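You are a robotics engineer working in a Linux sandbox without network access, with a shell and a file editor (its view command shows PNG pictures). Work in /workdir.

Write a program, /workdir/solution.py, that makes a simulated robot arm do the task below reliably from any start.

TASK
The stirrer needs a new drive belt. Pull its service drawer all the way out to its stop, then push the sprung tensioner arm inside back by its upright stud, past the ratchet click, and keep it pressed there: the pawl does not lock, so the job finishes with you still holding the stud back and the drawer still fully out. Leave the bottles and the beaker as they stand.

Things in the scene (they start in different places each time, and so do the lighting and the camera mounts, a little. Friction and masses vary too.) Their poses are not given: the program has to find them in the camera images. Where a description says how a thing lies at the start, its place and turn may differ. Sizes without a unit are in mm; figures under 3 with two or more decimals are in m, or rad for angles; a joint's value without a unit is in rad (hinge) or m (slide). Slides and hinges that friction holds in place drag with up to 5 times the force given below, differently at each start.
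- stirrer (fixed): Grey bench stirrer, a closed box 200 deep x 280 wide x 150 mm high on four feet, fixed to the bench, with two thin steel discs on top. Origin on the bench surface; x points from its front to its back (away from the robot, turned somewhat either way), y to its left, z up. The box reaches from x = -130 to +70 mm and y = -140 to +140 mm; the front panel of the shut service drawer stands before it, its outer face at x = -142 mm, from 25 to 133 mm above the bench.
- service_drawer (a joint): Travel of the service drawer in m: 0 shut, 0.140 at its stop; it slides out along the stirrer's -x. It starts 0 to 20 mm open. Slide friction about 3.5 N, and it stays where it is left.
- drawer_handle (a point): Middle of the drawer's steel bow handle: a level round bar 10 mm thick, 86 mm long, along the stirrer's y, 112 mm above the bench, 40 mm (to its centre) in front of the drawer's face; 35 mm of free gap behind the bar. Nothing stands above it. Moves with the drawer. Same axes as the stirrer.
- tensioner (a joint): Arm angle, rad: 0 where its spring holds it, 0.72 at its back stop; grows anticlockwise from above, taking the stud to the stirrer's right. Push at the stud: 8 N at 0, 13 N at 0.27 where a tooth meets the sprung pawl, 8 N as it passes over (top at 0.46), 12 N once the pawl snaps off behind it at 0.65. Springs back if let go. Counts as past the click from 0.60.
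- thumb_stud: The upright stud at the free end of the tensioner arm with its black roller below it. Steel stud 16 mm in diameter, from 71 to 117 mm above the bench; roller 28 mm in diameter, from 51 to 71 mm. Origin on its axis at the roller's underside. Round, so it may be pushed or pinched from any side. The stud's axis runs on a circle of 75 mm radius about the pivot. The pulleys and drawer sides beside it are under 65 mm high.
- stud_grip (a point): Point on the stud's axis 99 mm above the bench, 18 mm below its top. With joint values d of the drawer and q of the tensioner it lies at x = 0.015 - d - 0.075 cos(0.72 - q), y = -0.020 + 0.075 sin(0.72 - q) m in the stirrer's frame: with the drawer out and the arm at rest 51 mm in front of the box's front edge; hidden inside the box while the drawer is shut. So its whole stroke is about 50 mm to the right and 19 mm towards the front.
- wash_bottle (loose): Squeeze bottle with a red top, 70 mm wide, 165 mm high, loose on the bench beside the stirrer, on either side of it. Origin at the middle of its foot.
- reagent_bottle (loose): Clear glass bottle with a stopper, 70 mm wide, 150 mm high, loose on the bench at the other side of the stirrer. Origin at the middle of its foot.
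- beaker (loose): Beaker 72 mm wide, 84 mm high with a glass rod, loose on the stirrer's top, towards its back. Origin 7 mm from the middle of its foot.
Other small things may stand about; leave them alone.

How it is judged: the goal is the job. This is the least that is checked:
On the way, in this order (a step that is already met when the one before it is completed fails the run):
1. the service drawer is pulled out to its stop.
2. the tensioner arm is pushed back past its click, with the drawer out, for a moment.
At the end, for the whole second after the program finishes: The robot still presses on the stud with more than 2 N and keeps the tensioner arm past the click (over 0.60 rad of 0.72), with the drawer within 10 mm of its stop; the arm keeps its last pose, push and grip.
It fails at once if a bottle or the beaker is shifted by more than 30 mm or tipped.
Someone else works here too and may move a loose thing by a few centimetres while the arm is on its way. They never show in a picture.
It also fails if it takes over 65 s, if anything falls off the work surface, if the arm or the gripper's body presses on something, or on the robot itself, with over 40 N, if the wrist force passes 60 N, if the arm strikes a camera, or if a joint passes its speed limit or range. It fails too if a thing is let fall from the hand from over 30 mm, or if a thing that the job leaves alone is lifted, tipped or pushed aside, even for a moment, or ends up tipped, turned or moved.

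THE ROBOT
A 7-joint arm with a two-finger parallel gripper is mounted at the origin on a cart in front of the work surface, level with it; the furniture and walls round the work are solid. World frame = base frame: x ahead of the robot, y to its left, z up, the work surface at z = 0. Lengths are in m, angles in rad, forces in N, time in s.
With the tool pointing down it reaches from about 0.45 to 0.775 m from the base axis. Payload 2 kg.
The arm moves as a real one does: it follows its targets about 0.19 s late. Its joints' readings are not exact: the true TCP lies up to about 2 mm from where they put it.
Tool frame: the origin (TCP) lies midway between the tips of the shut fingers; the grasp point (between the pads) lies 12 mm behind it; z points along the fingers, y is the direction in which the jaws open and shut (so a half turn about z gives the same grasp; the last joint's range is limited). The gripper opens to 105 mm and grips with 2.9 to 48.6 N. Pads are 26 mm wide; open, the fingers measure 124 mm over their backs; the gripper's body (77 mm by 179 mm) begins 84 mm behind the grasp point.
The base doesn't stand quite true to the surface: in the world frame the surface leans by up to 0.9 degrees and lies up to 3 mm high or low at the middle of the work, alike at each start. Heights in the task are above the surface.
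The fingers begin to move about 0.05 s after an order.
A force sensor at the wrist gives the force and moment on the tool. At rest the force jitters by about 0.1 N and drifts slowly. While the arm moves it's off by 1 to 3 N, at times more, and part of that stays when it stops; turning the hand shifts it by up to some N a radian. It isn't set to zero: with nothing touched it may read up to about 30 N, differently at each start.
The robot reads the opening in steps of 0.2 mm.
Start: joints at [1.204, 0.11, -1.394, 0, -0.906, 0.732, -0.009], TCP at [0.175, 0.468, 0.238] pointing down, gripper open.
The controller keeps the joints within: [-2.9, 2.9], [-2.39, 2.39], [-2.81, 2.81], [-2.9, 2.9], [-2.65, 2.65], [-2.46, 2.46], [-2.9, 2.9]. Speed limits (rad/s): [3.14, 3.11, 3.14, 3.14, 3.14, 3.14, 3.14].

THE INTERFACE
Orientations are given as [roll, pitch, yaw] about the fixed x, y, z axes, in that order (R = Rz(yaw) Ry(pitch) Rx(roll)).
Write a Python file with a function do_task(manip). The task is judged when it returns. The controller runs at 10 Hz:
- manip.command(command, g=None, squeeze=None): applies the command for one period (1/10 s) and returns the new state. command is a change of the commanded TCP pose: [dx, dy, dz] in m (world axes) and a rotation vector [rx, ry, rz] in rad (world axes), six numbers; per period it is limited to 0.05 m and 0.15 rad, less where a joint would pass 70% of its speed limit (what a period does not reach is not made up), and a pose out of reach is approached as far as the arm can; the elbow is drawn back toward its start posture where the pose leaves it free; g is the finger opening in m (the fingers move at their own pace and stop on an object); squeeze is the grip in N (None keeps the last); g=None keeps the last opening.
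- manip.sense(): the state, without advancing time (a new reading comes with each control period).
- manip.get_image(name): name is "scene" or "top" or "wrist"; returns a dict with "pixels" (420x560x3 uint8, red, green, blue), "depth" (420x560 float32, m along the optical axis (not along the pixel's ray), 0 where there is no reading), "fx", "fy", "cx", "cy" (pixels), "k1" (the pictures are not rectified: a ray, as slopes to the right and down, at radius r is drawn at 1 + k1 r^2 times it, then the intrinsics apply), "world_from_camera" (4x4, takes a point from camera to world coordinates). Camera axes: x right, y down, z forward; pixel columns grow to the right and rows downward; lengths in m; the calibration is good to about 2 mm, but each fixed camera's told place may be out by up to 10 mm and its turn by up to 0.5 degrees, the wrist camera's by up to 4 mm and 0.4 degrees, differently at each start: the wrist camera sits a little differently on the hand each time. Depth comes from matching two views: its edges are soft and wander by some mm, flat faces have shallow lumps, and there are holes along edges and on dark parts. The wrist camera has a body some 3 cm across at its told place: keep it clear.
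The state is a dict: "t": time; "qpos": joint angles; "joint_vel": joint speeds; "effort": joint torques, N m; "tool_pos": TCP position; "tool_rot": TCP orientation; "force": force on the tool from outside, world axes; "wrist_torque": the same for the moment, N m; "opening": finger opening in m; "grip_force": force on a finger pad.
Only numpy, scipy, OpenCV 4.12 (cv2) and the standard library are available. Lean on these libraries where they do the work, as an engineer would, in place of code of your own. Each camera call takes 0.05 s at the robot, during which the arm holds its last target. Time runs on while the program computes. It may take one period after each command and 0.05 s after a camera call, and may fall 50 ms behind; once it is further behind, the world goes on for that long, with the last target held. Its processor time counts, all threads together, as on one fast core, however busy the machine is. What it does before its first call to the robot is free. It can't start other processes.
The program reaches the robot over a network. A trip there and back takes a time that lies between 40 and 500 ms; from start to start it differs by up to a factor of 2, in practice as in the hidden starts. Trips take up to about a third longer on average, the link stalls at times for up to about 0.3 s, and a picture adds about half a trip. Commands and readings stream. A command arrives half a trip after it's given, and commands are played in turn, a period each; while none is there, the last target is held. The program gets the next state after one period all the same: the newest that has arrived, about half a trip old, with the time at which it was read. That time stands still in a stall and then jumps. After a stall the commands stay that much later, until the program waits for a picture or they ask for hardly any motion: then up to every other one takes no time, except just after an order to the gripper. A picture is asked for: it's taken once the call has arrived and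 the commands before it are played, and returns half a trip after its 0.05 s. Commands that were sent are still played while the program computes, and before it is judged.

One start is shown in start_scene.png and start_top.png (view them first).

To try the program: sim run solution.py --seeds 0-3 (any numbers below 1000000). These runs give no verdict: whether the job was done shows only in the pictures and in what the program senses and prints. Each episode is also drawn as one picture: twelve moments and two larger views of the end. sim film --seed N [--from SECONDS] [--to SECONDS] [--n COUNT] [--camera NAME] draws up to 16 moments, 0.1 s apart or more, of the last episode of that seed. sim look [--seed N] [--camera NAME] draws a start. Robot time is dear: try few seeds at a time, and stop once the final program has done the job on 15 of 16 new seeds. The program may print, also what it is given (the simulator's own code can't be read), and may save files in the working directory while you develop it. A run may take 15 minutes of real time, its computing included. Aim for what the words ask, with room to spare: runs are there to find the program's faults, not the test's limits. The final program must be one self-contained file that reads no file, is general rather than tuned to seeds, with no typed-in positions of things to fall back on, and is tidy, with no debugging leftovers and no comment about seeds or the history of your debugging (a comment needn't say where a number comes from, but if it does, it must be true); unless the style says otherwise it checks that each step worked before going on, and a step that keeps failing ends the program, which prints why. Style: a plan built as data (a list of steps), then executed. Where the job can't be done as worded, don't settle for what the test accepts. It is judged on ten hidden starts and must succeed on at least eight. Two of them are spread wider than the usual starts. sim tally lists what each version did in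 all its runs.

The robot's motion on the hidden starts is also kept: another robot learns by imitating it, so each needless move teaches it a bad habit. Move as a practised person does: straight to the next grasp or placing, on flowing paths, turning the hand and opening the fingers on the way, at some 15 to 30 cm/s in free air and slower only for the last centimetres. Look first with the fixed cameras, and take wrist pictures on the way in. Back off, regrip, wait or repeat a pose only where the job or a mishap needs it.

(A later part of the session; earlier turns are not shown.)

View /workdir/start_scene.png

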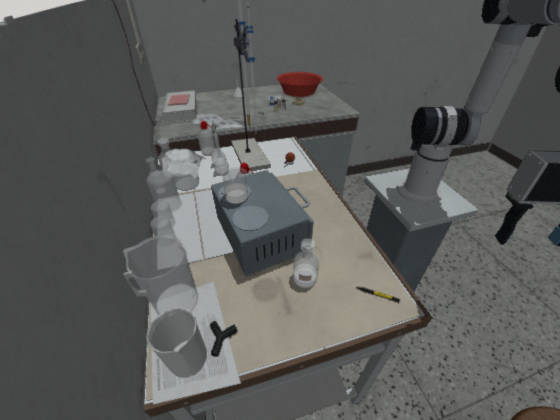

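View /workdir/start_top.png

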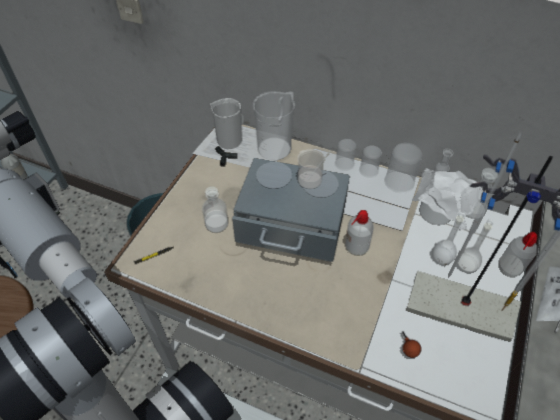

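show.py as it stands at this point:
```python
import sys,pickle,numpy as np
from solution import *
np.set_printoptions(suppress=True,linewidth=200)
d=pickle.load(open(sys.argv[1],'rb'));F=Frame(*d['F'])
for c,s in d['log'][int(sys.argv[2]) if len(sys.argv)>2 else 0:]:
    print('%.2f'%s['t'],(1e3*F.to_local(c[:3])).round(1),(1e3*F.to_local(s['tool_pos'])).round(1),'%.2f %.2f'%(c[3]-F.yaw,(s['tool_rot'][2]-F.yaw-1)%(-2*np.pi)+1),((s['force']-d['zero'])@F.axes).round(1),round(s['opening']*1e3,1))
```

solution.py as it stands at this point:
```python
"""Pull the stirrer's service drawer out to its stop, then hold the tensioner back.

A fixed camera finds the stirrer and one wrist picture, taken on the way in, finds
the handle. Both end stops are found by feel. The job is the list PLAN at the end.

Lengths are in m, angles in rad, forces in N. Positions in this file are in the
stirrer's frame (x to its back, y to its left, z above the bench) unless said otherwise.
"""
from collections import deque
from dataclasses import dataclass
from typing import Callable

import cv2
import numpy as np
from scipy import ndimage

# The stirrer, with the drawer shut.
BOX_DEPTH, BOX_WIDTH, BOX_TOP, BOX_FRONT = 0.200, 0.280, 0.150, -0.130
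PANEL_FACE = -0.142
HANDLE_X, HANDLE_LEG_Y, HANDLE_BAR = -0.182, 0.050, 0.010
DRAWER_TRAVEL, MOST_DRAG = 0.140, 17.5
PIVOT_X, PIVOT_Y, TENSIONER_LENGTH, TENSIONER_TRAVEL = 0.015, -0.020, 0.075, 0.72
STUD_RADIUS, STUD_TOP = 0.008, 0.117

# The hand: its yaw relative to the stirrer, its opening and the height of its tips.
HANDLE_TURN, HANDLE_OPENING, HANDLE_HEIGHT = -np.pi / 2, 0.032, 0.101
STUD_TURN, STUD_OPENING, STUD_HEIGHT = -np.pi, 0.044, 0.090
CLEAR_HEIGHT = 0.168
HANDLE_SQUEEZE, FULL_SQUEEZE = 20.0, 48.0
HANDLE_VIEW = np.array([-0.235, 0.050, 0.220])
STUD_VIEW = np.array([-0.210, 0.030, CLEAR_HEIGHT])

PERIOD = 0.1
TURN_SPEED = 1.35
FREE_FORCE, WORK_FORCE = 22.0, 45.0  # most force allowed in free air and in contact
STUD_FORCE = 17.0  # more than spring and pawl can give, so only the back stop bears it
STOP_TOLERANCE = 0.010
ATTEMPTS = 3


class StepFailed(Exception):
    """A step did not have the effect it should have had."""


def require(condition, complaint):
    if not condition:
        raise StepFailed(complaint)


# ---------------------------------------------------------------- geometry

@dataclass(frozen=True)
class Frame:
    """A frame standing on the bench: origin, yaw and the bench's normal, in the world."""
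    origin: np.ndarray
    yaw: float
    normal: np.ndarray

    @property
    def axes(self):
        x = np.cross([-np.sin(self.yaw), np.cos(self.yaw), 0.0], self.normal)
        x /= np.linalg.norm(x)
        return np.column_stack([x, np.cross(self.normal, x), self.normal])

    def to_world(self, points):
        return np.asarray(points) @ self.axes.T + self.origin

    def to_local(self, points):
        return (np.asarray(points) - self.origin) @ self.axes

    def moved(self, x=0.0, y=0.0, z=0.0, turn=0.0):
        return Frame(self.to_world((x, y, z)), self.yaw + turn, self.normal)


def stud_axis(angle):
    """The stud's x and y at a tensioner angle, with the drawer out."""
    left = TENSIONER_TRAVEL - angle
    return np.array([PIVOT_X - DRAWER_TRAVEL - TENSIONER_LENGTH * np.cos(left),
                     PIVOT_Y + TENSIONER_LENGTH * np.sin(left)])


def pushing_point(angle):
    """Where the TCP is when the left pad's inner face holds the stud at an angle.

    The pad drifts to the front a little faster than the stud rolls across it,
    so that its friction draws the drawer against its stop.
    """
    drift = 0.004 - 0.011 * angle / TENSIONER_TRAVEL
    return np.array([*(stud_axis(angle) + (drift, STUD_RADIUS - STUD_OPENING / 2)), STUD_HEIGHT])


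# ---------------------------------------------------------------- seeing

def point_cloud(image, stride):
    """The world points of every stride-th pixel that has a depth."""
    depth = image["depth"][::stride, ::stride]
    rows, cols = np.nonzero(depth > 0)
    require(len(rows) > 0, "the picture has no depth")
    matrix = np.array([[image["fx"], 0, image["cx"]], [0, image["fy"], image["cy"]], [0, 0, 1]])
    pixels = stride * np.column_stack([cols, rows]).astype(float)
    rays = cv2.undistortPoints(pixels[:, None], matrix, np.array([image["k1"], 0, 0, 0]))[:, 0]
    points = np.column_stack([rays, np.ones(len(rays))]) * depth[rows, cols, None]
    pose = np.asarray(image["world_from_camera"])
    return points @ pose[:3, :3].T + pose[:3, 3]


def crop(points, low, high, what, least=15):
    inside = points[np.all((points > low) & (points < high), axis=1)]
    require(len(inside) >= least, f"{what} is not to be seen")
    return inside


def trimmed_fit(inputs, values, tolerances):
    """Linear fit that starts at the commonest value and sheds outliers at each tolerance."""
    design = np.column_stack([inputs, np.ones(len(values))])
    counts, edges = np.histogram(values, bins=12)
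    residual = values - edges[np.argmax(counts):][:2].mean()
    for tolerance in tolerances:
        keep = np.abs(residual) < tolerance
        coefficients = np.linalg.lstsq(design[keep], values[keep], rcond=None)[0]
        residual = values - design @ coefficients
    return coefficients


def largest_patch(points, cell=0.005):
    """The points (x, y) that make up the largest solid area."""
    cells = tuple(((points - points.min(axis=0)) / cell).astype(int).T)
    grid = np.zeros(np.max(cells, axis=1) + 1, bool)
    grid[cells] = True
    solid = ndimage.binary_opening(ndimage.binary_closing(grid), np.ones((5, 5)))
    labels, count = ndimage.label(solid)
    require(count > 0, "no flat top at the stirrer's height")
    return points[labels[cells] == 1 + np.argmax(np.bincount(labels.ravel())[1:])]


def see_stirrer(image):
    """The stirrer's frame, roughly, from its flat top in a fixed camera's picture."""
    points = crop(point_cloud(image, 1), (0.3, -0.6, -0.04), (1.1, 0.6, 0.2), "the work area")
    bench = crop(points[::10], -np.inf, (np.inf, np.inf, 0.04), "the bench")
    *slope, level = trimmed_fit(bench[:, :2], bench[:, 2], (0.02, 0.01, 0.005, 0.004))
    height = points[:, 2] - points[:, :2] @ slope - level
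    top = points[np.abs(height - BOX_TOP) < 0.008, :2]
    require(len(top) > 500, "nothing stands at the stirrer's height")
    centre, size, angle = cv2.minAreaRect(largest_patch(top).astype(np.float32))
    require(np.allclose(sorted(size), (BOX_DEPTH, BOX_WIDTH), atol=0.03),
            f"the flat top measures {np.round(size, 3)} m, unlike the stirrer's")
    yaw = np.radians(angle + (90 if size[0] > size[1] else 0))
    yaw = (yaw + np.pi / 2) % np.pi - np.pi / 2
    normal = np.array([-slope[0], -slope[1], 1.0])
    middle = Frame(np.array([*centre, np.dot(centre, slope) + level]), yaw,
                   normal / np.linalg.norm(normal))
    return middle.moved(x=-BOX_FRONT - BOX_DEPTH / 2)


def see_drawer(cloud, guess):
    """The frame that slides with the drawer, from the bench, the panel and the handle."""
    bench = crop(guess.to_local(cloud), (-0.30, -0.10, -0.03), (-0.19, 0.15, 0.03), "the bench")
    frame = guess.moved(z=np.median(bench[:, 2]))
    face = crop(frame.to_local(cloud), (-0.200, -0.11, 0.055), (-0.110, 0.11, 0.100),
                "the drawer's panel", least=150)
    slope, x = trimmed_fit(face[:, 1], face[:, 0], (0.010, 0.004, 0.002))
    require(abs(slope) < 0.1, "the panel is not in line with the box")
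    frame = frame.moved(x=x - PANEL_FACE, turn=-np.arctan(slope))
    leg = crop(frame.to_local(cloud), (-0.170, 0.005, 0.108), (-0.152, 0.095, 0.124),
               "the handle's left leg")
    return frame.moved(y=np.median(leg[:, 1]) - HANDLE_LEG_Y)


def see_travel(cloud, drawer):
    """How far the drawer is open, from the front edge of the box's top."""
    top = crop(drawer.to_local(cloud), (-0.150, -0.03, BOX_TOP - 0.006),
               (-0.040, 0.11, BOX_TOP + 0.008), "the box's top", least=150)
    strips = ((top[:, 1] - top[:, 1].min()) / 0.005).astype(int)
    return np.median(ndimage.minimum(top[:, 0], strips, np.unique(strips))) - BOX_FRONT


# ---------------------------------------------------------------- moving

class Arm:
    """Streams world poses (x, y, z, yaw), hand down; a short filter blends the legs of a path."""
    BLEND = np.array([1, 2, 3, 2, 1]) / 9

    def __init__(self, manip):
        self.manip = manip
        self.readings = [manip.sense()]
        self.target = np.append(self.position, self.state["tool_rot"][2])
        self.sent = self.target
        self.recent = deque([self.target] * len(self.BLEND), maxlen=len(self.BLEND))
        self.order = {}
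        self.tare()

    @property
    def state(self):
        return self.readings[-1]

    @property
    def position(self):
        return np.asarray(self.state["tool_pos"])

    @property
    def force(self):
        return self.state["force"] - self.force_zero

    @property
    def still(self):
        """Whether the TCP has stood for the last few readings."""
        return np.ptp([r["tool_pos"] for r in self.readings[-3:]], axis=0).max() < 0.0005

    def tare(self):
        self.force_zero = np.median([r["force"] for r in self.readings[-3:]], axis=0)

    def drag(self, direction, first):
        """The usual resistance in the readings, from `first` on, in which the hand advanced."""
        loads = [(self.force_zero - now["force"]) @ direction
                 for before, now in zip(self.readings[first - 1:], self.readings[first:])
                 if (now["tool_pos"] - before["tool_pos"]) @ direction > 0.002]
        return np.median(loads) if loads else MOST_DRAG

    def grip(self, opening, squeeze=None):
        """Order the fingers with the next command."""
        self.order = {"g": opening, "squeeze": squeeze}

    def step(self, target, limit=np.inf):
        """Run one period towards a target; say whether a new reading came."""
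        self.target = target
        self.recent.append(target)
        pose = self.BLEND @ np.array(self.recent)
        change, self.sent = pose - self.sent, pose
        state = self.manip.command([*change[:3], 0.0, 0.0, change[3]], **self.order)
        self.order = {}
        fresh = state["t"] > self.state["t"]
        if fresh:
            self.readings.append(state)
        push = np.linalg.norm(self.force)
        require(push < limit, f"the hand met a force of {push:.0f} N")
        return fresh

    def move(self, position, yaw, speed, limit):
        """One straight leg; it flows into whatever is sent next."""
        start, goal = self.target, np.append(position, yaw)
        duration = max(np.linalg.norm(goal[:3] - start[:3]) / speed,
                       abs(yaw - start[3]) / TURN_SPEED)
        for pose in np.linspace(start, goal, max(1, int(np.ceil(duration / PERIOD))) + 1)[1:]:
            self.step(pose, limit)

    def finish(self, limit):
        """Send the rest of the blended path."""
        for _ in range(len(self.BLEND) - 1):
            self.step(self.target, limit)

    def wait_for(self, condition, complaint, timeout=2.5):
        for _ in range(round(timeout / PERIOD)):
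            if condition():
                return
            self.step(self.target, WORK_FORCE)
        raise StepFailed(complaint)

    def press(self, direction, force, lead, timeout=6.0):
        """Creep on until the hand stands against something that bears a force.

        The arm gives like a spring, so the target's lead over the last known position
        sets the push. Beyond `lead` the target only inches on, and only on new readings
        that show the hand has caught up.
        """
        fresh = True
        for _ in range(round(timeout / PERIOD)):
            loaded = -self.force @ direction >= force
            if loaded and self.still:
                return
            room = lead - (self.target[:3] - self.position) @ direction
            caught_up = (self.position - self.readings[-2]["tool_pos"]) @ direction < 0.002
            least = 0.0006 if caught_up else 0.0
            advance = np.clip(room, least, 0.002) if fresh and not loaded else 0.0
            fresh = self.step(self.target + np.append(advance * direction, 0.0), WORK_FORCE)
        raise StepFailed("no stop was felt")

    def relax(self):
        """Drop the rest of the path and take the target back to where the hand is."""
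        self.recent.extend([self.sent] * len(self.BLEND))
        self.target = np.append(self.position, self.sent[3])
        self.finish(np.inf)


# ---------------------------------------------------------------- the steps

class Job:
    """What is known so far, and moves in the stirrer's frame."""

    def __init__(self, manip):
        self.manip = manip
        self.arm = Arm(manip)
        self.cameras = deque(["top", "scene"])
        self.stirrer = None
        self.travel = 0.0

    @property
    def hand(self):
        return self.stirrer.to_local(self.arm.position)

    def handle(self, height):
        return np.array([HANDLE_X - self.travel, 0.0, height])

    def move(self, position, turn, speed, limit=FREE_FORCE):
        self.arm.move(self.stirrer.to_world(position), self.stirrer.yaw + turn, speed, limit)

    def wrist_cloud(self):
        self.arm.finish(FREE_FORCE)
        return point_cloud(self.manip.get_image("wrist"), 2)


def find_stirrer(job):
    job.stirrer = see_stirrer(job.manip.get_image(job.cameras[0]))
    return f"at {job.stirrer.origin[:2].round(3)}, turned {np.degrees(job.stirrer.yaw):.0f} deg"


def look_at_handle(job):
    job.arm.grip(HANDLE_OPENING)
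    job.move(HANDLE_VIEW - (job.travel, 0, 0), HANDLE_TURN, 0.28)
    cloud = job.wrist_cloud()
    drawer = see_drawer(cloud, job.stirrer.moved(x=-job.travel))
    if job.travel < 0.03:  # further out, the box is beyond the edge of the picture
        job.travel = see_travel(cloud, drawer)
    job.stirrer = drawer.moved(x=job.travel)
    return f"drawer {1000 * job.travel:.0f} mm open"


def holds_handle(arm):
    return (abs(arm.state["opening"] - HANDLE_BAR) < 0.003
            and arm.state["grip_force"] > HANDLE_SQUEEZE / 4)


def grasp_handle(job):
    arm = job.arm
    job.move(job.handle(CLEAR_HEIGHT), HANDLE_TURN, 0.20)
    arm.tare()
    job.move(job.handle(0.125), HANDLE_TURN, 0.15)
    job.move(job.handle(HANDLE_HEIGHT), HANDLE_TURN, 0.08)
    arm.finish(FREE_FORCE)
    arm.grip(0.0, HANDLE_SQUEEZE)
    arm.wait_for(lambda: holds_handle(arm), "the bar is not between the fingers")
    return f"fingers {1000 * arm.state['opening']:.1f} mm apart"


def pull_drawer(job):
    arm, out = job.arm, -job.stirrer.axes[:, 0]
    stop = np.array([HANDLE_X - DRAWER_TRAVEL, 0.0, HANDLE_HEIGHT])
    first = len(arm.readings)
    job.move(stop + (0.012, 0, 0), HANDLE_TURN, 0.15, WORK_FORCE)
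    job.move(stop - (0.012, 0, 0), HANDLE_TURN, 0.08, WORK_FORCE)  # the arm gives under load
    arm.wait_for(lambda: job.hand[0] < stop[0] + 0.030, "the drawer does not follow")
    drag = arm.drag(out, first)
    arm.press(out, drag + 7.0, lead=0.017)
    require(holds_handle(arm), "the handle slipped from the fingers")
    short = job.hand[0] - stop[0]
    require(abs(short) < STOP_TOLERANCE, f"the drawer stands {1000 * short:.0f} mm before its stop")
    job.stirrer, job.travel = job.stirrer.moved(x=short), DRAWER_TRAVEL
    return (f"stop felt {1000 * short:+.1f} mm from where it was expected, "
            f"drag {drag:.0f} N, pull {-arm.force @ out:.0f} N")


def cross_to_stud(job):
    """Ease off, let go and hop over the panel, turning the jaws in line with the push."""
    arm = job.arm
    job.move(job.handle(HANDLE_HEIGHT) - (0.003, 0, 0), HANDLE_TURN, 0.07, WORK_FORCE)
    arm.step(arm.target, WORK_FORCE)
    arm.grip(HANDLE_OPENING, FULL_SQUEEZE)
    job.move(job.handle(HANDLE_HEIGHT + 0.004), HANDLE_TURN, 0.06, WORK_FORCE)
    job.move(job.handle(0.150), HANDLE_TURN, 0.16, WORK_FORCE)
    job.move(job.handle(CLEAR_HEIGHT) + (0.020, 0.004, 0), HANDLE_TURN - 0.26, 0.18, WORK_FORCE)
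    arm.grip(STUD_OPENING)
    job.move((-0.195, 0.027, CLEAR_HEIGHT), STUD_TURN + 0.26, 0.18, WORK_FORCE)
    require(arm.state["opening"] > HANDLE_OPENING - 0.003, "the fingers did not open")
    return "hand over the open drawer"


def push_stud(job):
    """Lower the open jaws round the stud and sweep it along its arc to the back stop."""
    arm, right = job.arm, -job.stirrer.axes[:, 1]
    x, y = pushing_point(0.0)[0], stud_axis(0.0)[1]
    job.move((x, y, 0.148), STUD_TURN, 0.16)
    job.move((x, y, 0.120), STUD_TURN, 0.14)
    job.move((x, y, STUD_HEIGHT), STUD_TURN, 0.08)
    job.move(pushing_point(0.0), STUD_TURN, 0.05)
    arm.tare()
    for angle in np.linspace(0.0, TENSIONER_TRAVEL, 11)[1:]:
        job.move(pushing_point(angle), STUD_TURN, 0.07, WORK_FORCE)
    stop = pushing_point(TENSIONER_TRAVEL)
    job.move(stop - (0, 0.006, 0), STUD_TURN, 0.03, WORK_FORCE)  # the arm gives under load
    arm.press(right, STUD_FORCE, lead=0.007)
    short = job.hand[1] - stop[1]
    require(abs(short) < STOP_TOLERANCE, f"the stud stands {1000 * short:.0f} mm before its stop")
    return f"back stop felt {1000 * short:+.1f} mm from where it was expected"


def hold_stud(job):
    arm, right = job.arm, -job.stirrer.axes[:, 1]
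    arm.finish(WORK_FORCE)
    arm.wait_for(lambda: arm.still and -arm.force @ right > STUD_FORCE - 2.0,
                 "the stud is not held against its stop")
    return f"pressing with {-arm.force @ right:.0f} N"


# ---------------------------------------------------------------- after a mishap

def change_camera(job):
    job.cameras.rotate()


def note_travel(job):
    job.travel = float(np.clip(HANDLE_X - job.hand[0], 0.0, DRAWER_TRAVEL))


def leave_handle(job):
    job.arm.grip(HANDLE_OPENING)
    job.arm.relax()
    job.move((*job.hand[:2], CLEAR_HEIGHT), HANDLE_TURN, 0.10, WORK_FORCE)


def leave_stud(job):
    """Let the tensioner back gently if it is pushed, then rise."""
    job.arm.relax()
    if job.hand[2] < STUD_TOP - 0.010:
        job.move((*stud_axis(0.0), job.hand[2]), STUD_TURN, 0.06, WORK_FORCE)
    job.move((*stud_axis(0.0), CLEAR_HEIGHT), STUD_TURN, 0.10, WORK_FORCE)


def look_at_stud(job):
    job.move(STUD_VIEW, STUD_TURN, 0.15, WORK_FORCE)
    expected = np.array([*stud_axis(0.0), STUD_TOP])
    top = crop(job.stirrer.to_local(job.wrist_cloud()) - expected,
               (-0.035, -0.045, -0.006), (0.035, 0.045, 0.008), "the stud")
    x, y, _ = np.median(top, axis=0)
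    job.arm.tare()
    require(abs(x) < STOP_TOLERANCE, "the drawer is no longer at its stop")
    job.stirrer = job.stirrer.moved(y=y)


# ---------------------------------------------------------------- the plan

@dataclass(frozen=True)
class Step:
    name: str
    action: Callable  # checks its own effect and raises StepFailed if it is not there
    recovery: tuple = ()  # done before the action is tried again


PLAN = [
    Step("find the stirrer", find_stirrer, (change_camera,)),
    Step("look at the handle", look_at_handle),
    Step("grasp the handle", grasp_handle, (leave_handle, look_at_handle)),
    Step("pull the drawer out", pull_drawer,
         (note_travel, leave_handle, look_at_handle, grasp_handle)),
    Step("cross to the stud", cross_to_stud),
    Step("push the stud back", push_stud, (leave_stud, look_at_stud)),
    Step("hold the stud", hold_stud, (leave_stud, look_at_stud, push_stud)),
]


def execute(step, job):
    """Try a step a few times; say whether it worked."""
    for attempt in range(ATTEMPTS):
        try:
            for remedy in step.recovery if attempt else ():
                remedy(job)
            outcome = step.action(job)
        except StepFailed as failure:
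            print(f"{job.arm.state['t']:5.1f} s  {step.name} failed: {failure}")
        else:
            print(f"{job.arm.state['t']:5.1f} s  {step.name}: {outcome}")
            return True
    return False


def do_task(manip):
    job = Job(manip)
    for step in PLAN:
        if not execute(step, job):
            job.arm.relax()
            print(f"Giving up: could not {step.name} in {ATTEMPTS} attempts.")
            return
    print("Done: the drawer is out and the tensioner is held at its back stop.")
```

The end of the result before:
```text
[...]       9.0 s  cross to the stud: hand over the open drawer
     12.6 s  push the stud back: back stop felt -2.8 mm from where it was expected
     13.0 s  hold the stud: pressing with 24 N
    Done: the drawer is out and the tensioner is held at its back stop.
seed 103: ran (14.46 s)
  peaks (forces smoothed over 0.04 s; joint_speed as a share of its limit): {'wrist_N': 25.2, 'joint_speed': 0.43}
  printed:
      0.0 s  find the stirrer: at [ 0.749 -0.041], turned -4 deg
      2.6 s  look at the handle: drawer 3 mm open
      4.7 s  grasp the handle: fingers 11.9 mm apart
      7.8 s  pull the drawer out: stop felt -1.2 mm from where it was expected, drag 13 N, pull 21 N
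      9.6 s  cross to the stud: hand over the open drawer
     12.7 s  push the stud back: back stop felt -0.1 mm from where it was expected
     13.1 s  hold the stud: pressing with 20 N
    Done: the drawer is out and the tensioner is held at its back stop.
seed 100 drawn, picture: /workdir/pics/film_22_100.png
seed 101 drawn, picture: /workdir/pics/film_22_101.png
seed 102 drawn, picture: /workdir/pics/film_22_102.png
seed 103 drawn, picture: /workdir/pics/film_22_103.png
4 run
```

```bash
cd /workdir; python3 - <<'E'
s=open('solution.py').read()
def rep(a,b):
    global s
    assert s.count(a)==1,a
    s=s.replace(a,b)
rep("""    if job.travel < 0.03:  # further out, the box is beyond the edge of the picture
        job.travel = see_travel(cloud, drawer)
""","""    if job.travel < 0.03:
        job.travel = see_travel(cloud, drawer)
    else:  # the box is beyond the edge of the picture, but known from the first look
        job.travel = -job.stirrer.to_local(drawer.origin)[0]
""")
rep("""def note_travel(job):
""","""def note_travel(job):
    job.arm.relax()
""")
rep("lead=0.017)","lead=0.012 + 0.0007 * drag)")
open('solution.py','w').write(s)
f=open('fault.py').read(); open('fault.py','w').write(s+f[f.index('\n_n={}'):])
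E
cat solution.py tail.txt > dev.py; sim run fault.py --seeds 20; sim run dev.py --seeds 102 | tee o.txt; python3 show.py $(grep -o '/workdir/data/r_.*pkl' o.txt) 38 | head -40
```

```text
seed 20: ran (30.98 s)
  peaks (forces smoothed over 0.04 s; joint_speed as a share of its limit): {'wrist_N': 32.57, 'joint_speed': 0.45}
  printed:
      0.0 s  find the stirrer: at [0.665 0.062], turned 10 deg
      2.1 s  look at the handle: drawer 1 mm open
      6.5 s  grasp the handle failed: the bar is not between the fingers
     10.6 s  grasp the handle: fingers 9.7 mm apart
     11.5 s  pull the drawer out failed: injected
     17.6 s  pull the drawer out: stop felt +0.2 mm from where it was expected, drag 6 N, pull 15 N
     19.3 s  cross to the stud: hand over the open drawer
     22.2 s  push the stud back failed: injected
     29.2 s  push the stud back: back stop felt -1.4 mm from where it was expected
     29.6 s  hold the stud: pressing with 23 N
    Done: the drawer is out and the tensioner is held at its back stop.
seed 20 drawn, picture: /workdir/pics/film_23_20.png
1 run
seed 102: ran (15.55 s)
  peaks (forces smoothed over 0.04 s; joint_speed as a share of its limit): {'wrist_N': 26.85, 'joint_speed': 0.42}
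  printed:
    /workdir/data/r_1799214246877872.pkl
      0.0 s  find the stirrer: at [0.653 0.102], turned 3 deg
      2.0 s  look at the handle: drawer 5 mm open
      4.1 s  grasp the handle: fingers 9.7 mm apart
      6.7 s  pull the drawer out: stop felt -0.5 mm from where it was expected, drag 13 N, pull 20 N
      8.5 s  cross to the stud: hand over the open drawer
     12.3 s  push the stud back: back stop felt -2.7 mm from where it was expected
     12.7 s  hold the stud: pressing with 21 N
    Done: the drawer is out and the tensioner is held at its back stop.
    after 1.2 s [-0.4 23.6 -3.7] [-206.3  -36.9   88.9]
seed 102 drawn, picture: /workdir/pics/film_24_102.png
1 run
4.11 [-188.   -0.  101.] [-185.6    0.3  102.3] -1.57 -1.57 [-3.1 -1.7  3.5] 9.7
4.29 [-192.6   -0.   101. ] [-185.6    0.3  102.3] -1.57 -1.57 [-2.6 -0.6  5.2] 9.7
4.38 [-201.7   -0.   101. ] [-185.7    0.3  102.3] -1.57 -1.57 [-1.2 -0.3 10.7] 9.7
4.49 [-213.8    0.   101. ] [-185.7    0.3  102.2] -1.57 -1.57 [ 0.3 -0.2 21.7] 9.7
4.59 [-227.5    0.   101. ] [-185.6    0.3  102.2] -1.57 -1.57 [ 7.1  1.  14.3] 9.7
4.69 [-241.1    0.   101. ] [-187.     0.3  102.2] -1.57 -1.57 [13.9  6.4  5.9] 9.7
4.79 [-254.8   -0.   101. ] [-194.4    0.3  102.3] -1.57 -1.57 [14.2 11.9  2.9] 9.7
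4.88 [-268.5   -0.   101. ] [-204.9    0.2  102.4] -1.57 -1.57 [13.3 12.7  4.4] 9.7
4.99 [-282.2   -0.   101. ] [-219.4    0.2  102.6] -1.57 -1.57 [12.8 11.1  3.7] 9.7
5.09 [-295.    0.  101.] [-232.8    0.2  102.7] -1.57 -1.57 [12.3  9.9  3.7] 9.7
5.19 [-306.1    0.   101. ] [-246.4    0.2  102.9] -1.57 -1.58 [12.9  7.8  4.9] 9.7
5.29 [-314.6    0.   101. ] [-259.9    0.2  103. ] -1.57 -1.58 [12.7  7.   4.4] 9.7
5.38 [-321.5   -0.   101. ] [-271.9    0.2  103.2] -1.57 -1.58 [12.1  5.7  5.9] 9.7
5.49 [-326.8   -0.   101. ] [-284.7    0.2  103.3] -1.57 -1.58 [12.   4.2  6.7] 9.7
5.59 [-330.8   -0.   101. ] [-294.6    0.2  103.4] -1.57 -1.58 [11.4  2.   7.5] 9.7
5.69 [-332.8   -0.   101. ] [-302.5    0.2  103.5] -1.57 -1.58 [12.2  2.   9.5] 9.7
5.79 [-333.5   -0.   101. ] [-308.9    0.2  103.6] -1.57 -1.58 [11.9  1.3  9.5] 9.7
5.89 [-333.5   -0.   101. ] [-313.7    0.2  103.6] -1.57 -1.58 [11.9  0.1 10.7] 9.7
5.99 [-333.6   -0.   101. ] [-316.9    0.2  103.6] -1.57 -1.58 [11.7 -0.2 10.8] 9.7
6.09 [-334.1    0.   101. ] [-318.6    0.2  103.7] -1.57 -1.58 [11.9 -0.4 10.6] 9.7
6.18 [-335.2    0.   101. ] [-319.3    0.2  103.7] -1.57 -1.58 [12.  -0.5 11.3] 9.7
6.29 [-336.7   -0.   101. ] [-320.     0.2  103.7] -1.57 -1.58 [12.  -0.6 11.5] 9.7
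6.39 [-338.4   -0.   101. ] [-320.9    0.2  103.7] -1.57 -1.58 [12.  -0.6 11.4] 9.7
6.49 [-339.9   -0.   101. ] [-322.1    0.2  103.7] -1.57 -1.58 [13.9 -1.5  9.2] 9.7
6.59 [-341.    0.  101.] [-322.     0.2  103.7] -1.57 -1.58 [16.6 -1.8  6.2] 9.7
6.69 [-342.    0.  101.] [-322.     0.3  103.7] -1.57 -1.58 [20.2 -1.6  2.1] 9.7
6.79 [-342.1    0.   101. ] [-322.     0.3  103.7] -1.57 -1.58 [23.  -1.9 -1.6] 9.7
6.89 [-340.6    0.   101. ] [-321.9    0.3  103.7] -1.57 -1.58 [25.5 -2.4 -4.3] 9.7
6.99 [-336.7    0.   101. ] [-321.9    0.3  103.7] -1.57 -1.58 [26.1 -2.2 -4.6] 9.7
7.09 [-331.9    0.   101. ] [-321.9    0.3  103.7] -1.57 -1.58 [26.3 -2.2 -4.9] 9.7
7.19 [-327.4   -0.   101.4] [-321.9    0.3  103.6] -1.57 -1.58 [14.7 -3.5 13.6] 9.4
7.29 [-324.7   -0.   104. ] [-325.3   -0.2  102.1] -1.57 -1.58 [3.  0.4 3.3] 16.5
7.39 [-323.     0.   110.3] [-331.    -1.2   99.3] -1.57 -1.57 [-0.8 -0.1 -0.3] 29.3
7.49 [-322.3   -0.   121.2] [-328.    -0.7  101.7] -1.57 -1.57 [-0.1 -0.  -0.7] 31.7
7.59 [-320.9    0.2  134.3] [-325.1   -0.1  107.9] -1.59 -1.57 [ 0.1 -0.5 -0.6] 31.9
7.68 [-317.6    0.9  147.3] [-324.     0.2  114.9] -1.63 -1.57 [-0.   0.2 -0.7] 31.9
7.79 [-310.5    2.3  157.3] [-322.     0.6  126.8] -1.72 -1.58 [-0.3 -0.2 -1. ] 31.9
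7.89 [-300.5    4.4  164. ] [-318.1    1.4  139.6] -1.83 -1.62 [ 0.2  0.3 -0.2] 39.0
7.99 [-288.2    7.   167. ] [-311.7    2.6  152. ] -1.96 -1.69 [-0.4 -0.5  0.6] 43.3
8.09 [-275.2    9.7  168. ] [-303.6    4.1  161. ] -2.09 -1.78 [-1.4 -0.4 -0.9] 44.0
Exception ignored on flushing sys.stdout:
BrokenPipeError: [Errno 32] Broken pipe
```

```bash
cd /workdir; md5sum solution.py; sim run solution.py --seeds 2000-2007 | tee f1.txt | grep -E "^seed.*(ran|stop)|peaks|find the|pull the|push the|hold the|fail|Giving|Warn|Error"
```

```text
499621faff3aeeeb1730878f95d53b20  solution.py
seed 2000: ran (13.69 s)
  peaks (forces smoothed over 0.04 s; joint_speed as a share of its limit): {'wrist_N': 29.36, 'joint_speed': 0.4}
      0.0 s  find the stirrer: at [0.723 0.03 ], turned -15 deg
      6.6 s  pull the drawer out: stop felt +0.3 mm from where it was expected, drag 11 N, pull 20 N
     11.9 s  push the stud back: back stop felt -0.7 mm from where it was expected
     12.3 s  hold the stud: pressing with 21 N
seed 2001: ran (13.36 s)
  peaks (forces smoothed over 0.04 s; joint_speed as a share of its limit): {'wrist_N': 29.78, 'joint_speed': 0.46}
      0.0 s  find the stirrer: at [ 0.761 -0.017], turned 14 deg
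      6.7 s  pull the drawer out: stop felt +2.8 mm from where it was expected, drag 13 N, pull 21 N
     11.5 s  push the stud back: back stop felt +1.3 mm from where it was expected
     11.9 s  hold the stud: pressing with 23 N
seed 2002: ran (13.32 s)
  peaks (forces smoothed over 0.04 s; joint_speed as a share of its limit): {'wrist_N': 34.63, 'joint_speed': 0.42}
      0.0 s  find the stirrer: at [0.695 0.068], turned -0 deg
      6.6 s  pull the drawer out: stop felt +1.2 mm from where it was expected, drag 13 N, pull 23 N
     11.5 s  push the stud back: back stop felt -2.0 mm from where it was expected
     11.9 s  hold the stud: pressing with 23 N
seed 2003: ran (13.13 s)
  peaks (forces smoothed over 0.04 s; joint_speed as a share of its limit): {'wrist_N': 31.38, 'joint_speed': 0.42}
      0.0 s  find the stirrer: at [ 0.718 -0.007], turned -5 deg
      6.5 s  pull the drawer out: stop felt +2.6 mm from where it was expected, drag 13 N, pull 23 N
     11.3 s  push the stud back: back stop felt +0.8 mm from where it was expected
     11.7 s  hold the stud: pressing with 24 N
seed 2004: ran (13.42 s)
  peaks (forces smoothed over 0.04 s; joint_speed as a share of its limit): {'wrist_N': 36.46, 'joint_speed': 0.48}
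      0.0 s  find the stirrer: at [0.717 0.004], turned 21 deg
      6.5 s  pull the drawer out: stop felt +1.8 mm from where it was expected, drag 13 N, pull 25 N
     11.6 s  push the stud back: back stop felt -2.3 mm from where it was expected
     12.0 s  hold the stud: pressing with 23 N
seed 2005: ran (13.65 s)
  peaks (forces smoothed over 0.04 s; joint_speed as a share of its limit): {'wrist_N': 28.58, 'joint_speed': 0.45}
      0.0 s  find the stirrer: at [0.782 0.024], turned 13 deg
      6.6 s  pull the drawer out: stop felt -1.0 mm from where it was expected, drag 10 N, pull 18 N
     11.9 s  push the stud back: back stop felt -3.5 mm from where it was expected
     12.3 s  hold the stud: pressing with 23 N
seed 2006: ran (13.52 s)
  peaks (forces smoothed over 0.04 s; joint_speed as a share of its limit): {'wrist_N': 28.63, 'joint_speed': 0.41}
      0.0 s  find the stirrer: at [0.721 0.099], turned -4 deg
      6.2 s  pull the drawer out: stop felt +2.0 mm from where it was expected, drag 13 N, pull 20 N
     11.6 s  push the stud back: back stop felt +0.2 mm from where it was expected
     12.1 s  hold the stud: pressing with 23 N
seed 2007: ran (13.27 s)
  peaks (forces smoothed over 0.04 s; joint_speed as a share of its limit): {'wrist_N': 32.15, 'joint_speed': 0.39}
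      0.0 s  find the stirrer: at [0.647 0.003], turned -17 deg
      6.3 s  pull the drawer out: stop felt -2.1 mm from where it was expected, drag 9 N, pull 20 N
     11.5 s  push the stud back: back stop felt +0.3 mm from where it was expected
     11.9 s  hold the stud: pressing with 23 N
```

```bash
cd /workdir; sim run solution.py --seeds 2008-2015 | tee f2.txt | grep -E "^seed.*(ran|stop)|peaks|find the|pull the|push the|hold the|fail|Giving|Warn|Error"
python3 - <<'E'
import cv2,re,numpy as np
fs=re.findall(r'/workdir/pics/film_\S+png',open('f1.txt').read()+open('f2.txt').read())
t=[cv2.resize(cv2.imread(f)[675:],(800,300),interpolation=cv2.INTER_AREA) for f in fs]
for k in(0,1): cv2.imwrite(f'pics/end{k}.png',np.vstack([np.hstack(t[i:i+2]) for i in range(8*k,8*k+8,2)]))
E
sim tally
```

View /workdir/pics/end0.png

View /workdir/pics/end1.png

```text
seed 2008: ran (12.92 s)
  peaks (forces smoothed over 0.04 s; joint_speed as a share of its limit): {'wrist_N': 31.2, 'joint_speed': 0.38}
      0.0 s  find the stirrer: at [0.679 0.085], turned -22 deg
      5.8 s  pull the drawer out: stop felt +1.3 mm from where it was expected, drag 13 N, pull 20 N
     11.1 s  push the stud back: back stop felt +2.2 mm from where it was expected
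     11.5 s  hold the stud: pressing with 22 N
seed 2009: ran (13.65 s)
  peaks (forces smoothed over 0.04 s; joint_speed as a share of its limit): {'wrist_N': 32.24, 'joint_speed': 0.42}
      0.0 s  find the stirrer: at [0.716 0.042], turned -2 deg
      6.9 s  pull the drawer out: stop felt -0.2 mm from where it was expected, drag 14 N, pull 22 N
     11.8 s  push the stud back: back stop felt +1.9 mm from where it was expected
     12.2 s  hold the stud: pressing with 23 N
seed 2010: ran (13.43 s)
  peaks (forces smoothed over 0.04 s; joint_speed as a share of its limit): {'wrist_N': 34.68, 'joint_speed': 0.44}
      0.0 s  find the stirrer: at [0.695 0.105], turned 12 deg
      6.7 s  pull the drawer out: stop felt +1.2 mm from where it was expected, drag 12 N, pull 22 N
     11.6 s  push the stud back: back stop felt -0.4 mm from where it was expected
     12.0 s  hold the stud: pressing with 24 N
seed 2011: ran (13.68 s)
  peaks (forces smoothed over 0.04 s; joint_speed as a share of its limit): {'wrist_N': 25.15, 'joint_speed': 0.41}
      0.0 s  find the stirrer: at [ 0.692 -0.011], turned -11 deg
      6.3 s  pull the drawer out: stop felt -1.6 mm from where it was expected, drag 5 N, pull 12 N
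     11.9 s  push the stud back: back stop felt -2.7 mm from where it was expected
     12.3 s  hold the stud: pressing with 23 N
seed 2012: ran (13.54 s)
  peaks (forces smoothed over 0.04 s; joint_speed as a share of its limit): {'wrist_N': 34.0, 'joint_speed': 0.43}
      0.0 s  find the stirrer: at [ 0.744 -0.055], turned -6 deg
      6.9 s  pull the drawer out: stop felt +1.4 mm from where it was expected, drag 13 N, pull 20 N
     11.7 s  push the stud back: back stop felt -0.2 mm from where it was expected
     12.1 s  hold the stud: pressing with 22 N
seed 2013: ran (13.4 s)
  peaks (forces smoothed over 0.04 s; joint_speed as a share of its limit): {'wrist_N': 38.22, 'joint_speed': 0.48}
      0.0 s  find the stirrer: at [0.653 0.054], turned 20 deg
      6.4 s  pull the drawer out: stop felt -1.4 mm from where it was expected, drag 13 N, pull 20 N
     11.6 s  push the stud back: back stop felt -3.0 mm from where it was expected
     12.0 s  hold the stud: pressing with 25 N
seed 2014: ran (13.35 s)
  peaks (forces smoothed over 0.04 s; joint_speed as a share of its limit): {'wrist_N': 28.92, 'joint_speed': 0.44}
      0.0 s  find the stirrer: at [0.73  0.097], turned 11 deg
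      6.5 s  pull the drawer out: stop felt -0.2 mm from where it was expected, drag 11 N, pull 19 N
     11.6 s  push the stud back: back stop felt -2.1 mm from where it was expected
     12.0 s  hold the stud: pressing with 25 N
seed 2015: ran (13.4 s)
  peaks (forces smoothed over 0.04 s; joint_speed as a share of its limit): {'wrist_N': 26.9, 'joint_speed': 0.44}
      0.0 s  find the stirrer: at [0.75  0.059], turned 9 deg
      6.7 s  pull the drawer out: stop felt +2.5 mm from where it was expected, drag 13 N, pull 21 N
     11.6 s  push the stud back: back stop felt +0.7 mm from where it was expected
     12.0 s  hold the stud: pressing with 20 N
version 1, grab.py: 6 runs, on seeds 0-5; peak wrist force 0 N, highest fall 0 mm, largest shift of a thing to be left alone 0 mm
version 2, explore.py: 1 runs, on seeds 3; peak wrist force 0 N, highest fall 0 mm, largest shift of a thing to be left alone 0 mm
version 3, explore2.py: 1 runs, on seeds 4; peak wrist force 61 N, highest fall 0 mm, largest shift of a thing to be left alone 0 mm
version 4, explore2.py: 1 runs, on seeds 4; peak wrist force 27 N, highest fall 0 mm, largest shift of a thing to be left alone 0 mm
version 5, dev.py: 2 runs, on seeds 4-5; peak wrist force 33 N, highest fall 0 mm, largest shift of a thing to be left alone 0 mm
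version 6, dev.py: 6 runs, on seeds 10-15; peak wrist force 29 N, highest fall 0 mm, largest shift of a thing to be left alone 0 mm
version 7, fault.py: 1 runs, on seeds 20; peak wrist force 55 N, highest fall 0 mm, largest shift of a thing to be left alone 0 mm
version 8, solution.py: 4 runs, on seeds 100-103; peak wrist force 28 N, highest fall 0 mm, largest shift of a thing to be left alone 0 mm
version 9, fault.py: 1 runs, on seeds 20; peak wrist force 33 N, highest fall 0 mm, largest shift of a thing to be left alone 0 mm
version 10, dev.py: 1 runs, on seeds 102; peak wrist force 27 N, highest fall 0 mm, largest shift of a thing to be left alone 0 mm
version 11, solution.py as it stands: 16 runs, on seeds 2000-2015; peak wrist force 38 N, highest fall 0 mm, largest shift of a thing to be left alone 0 mm
```

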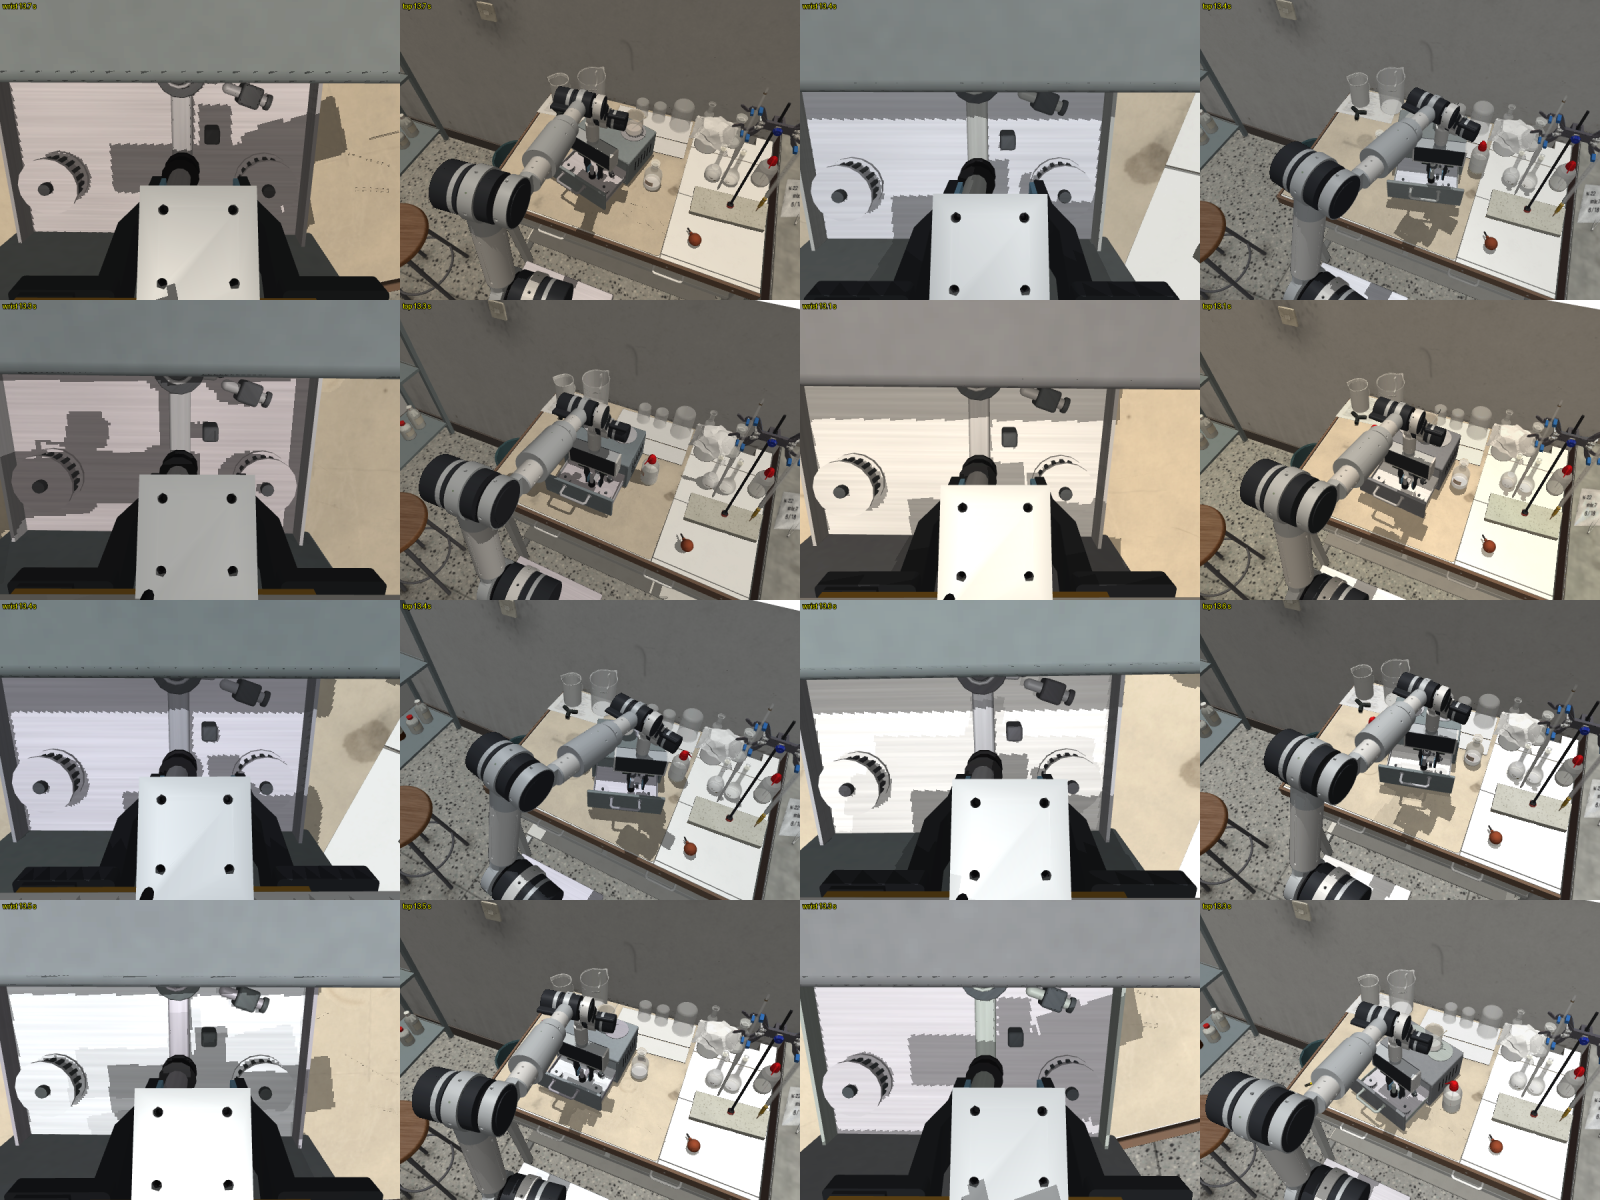

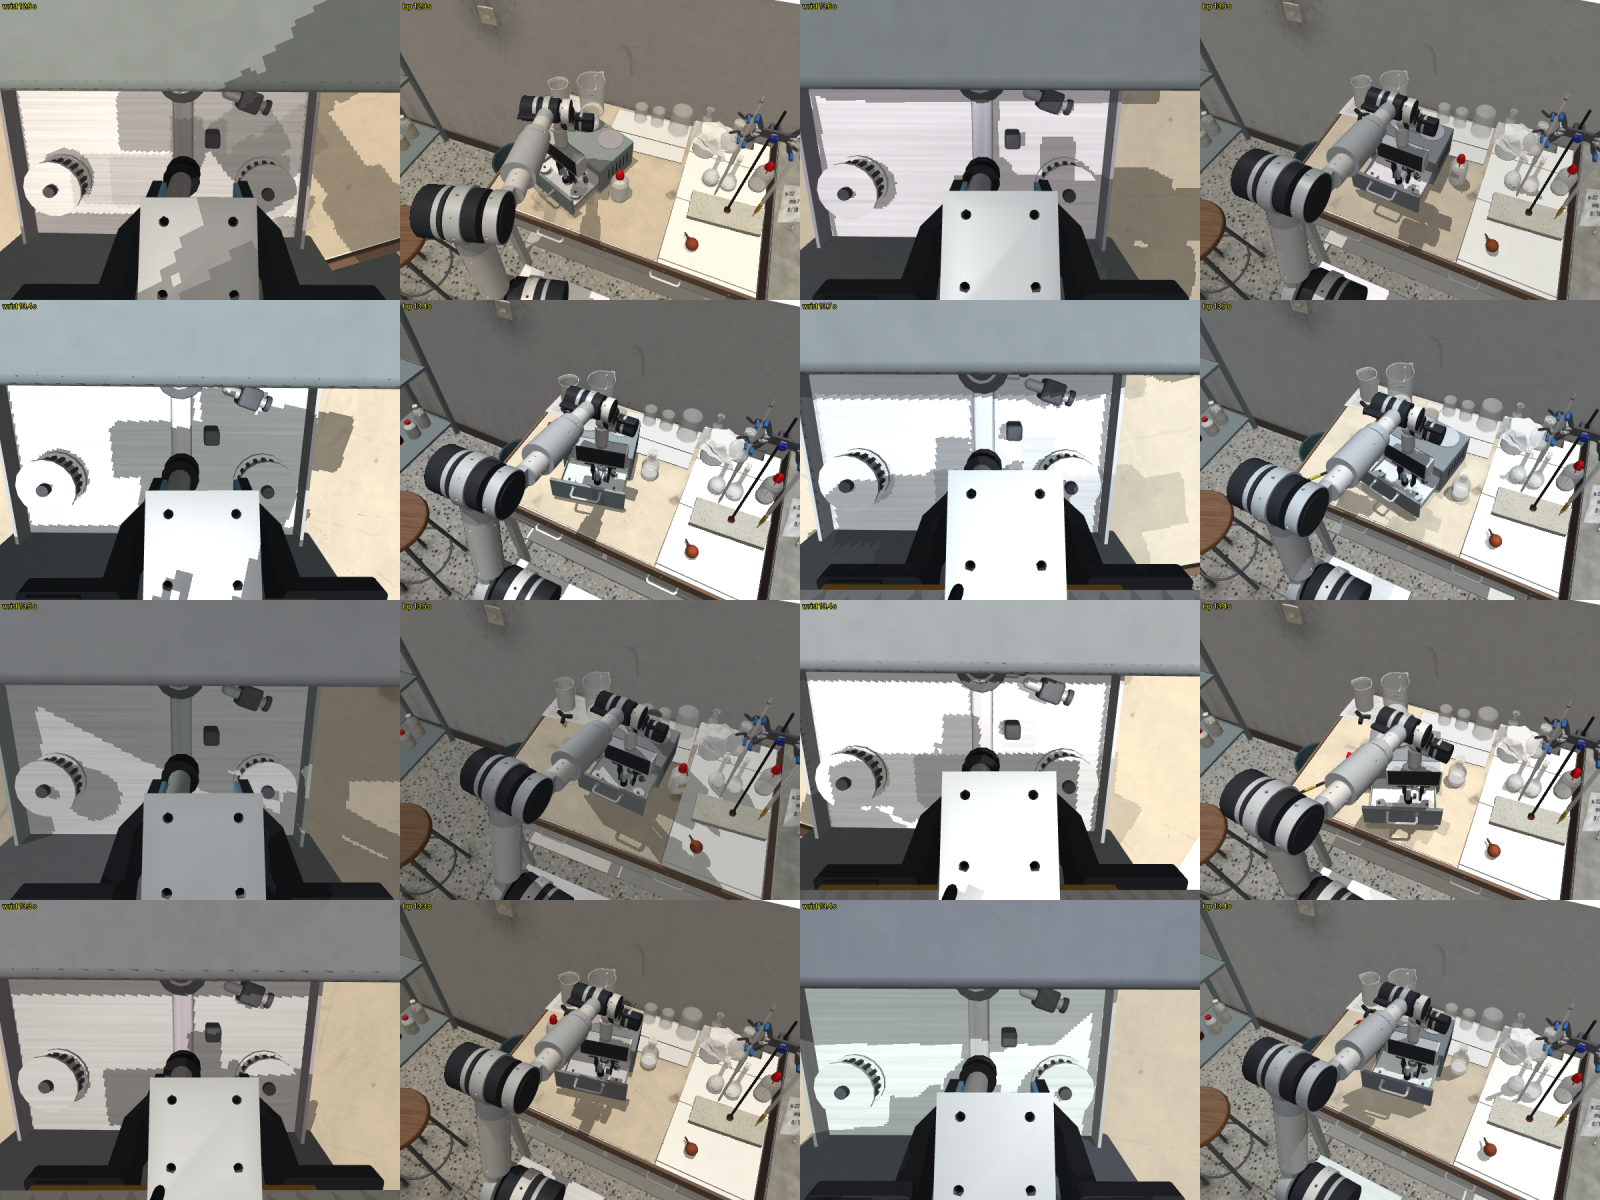

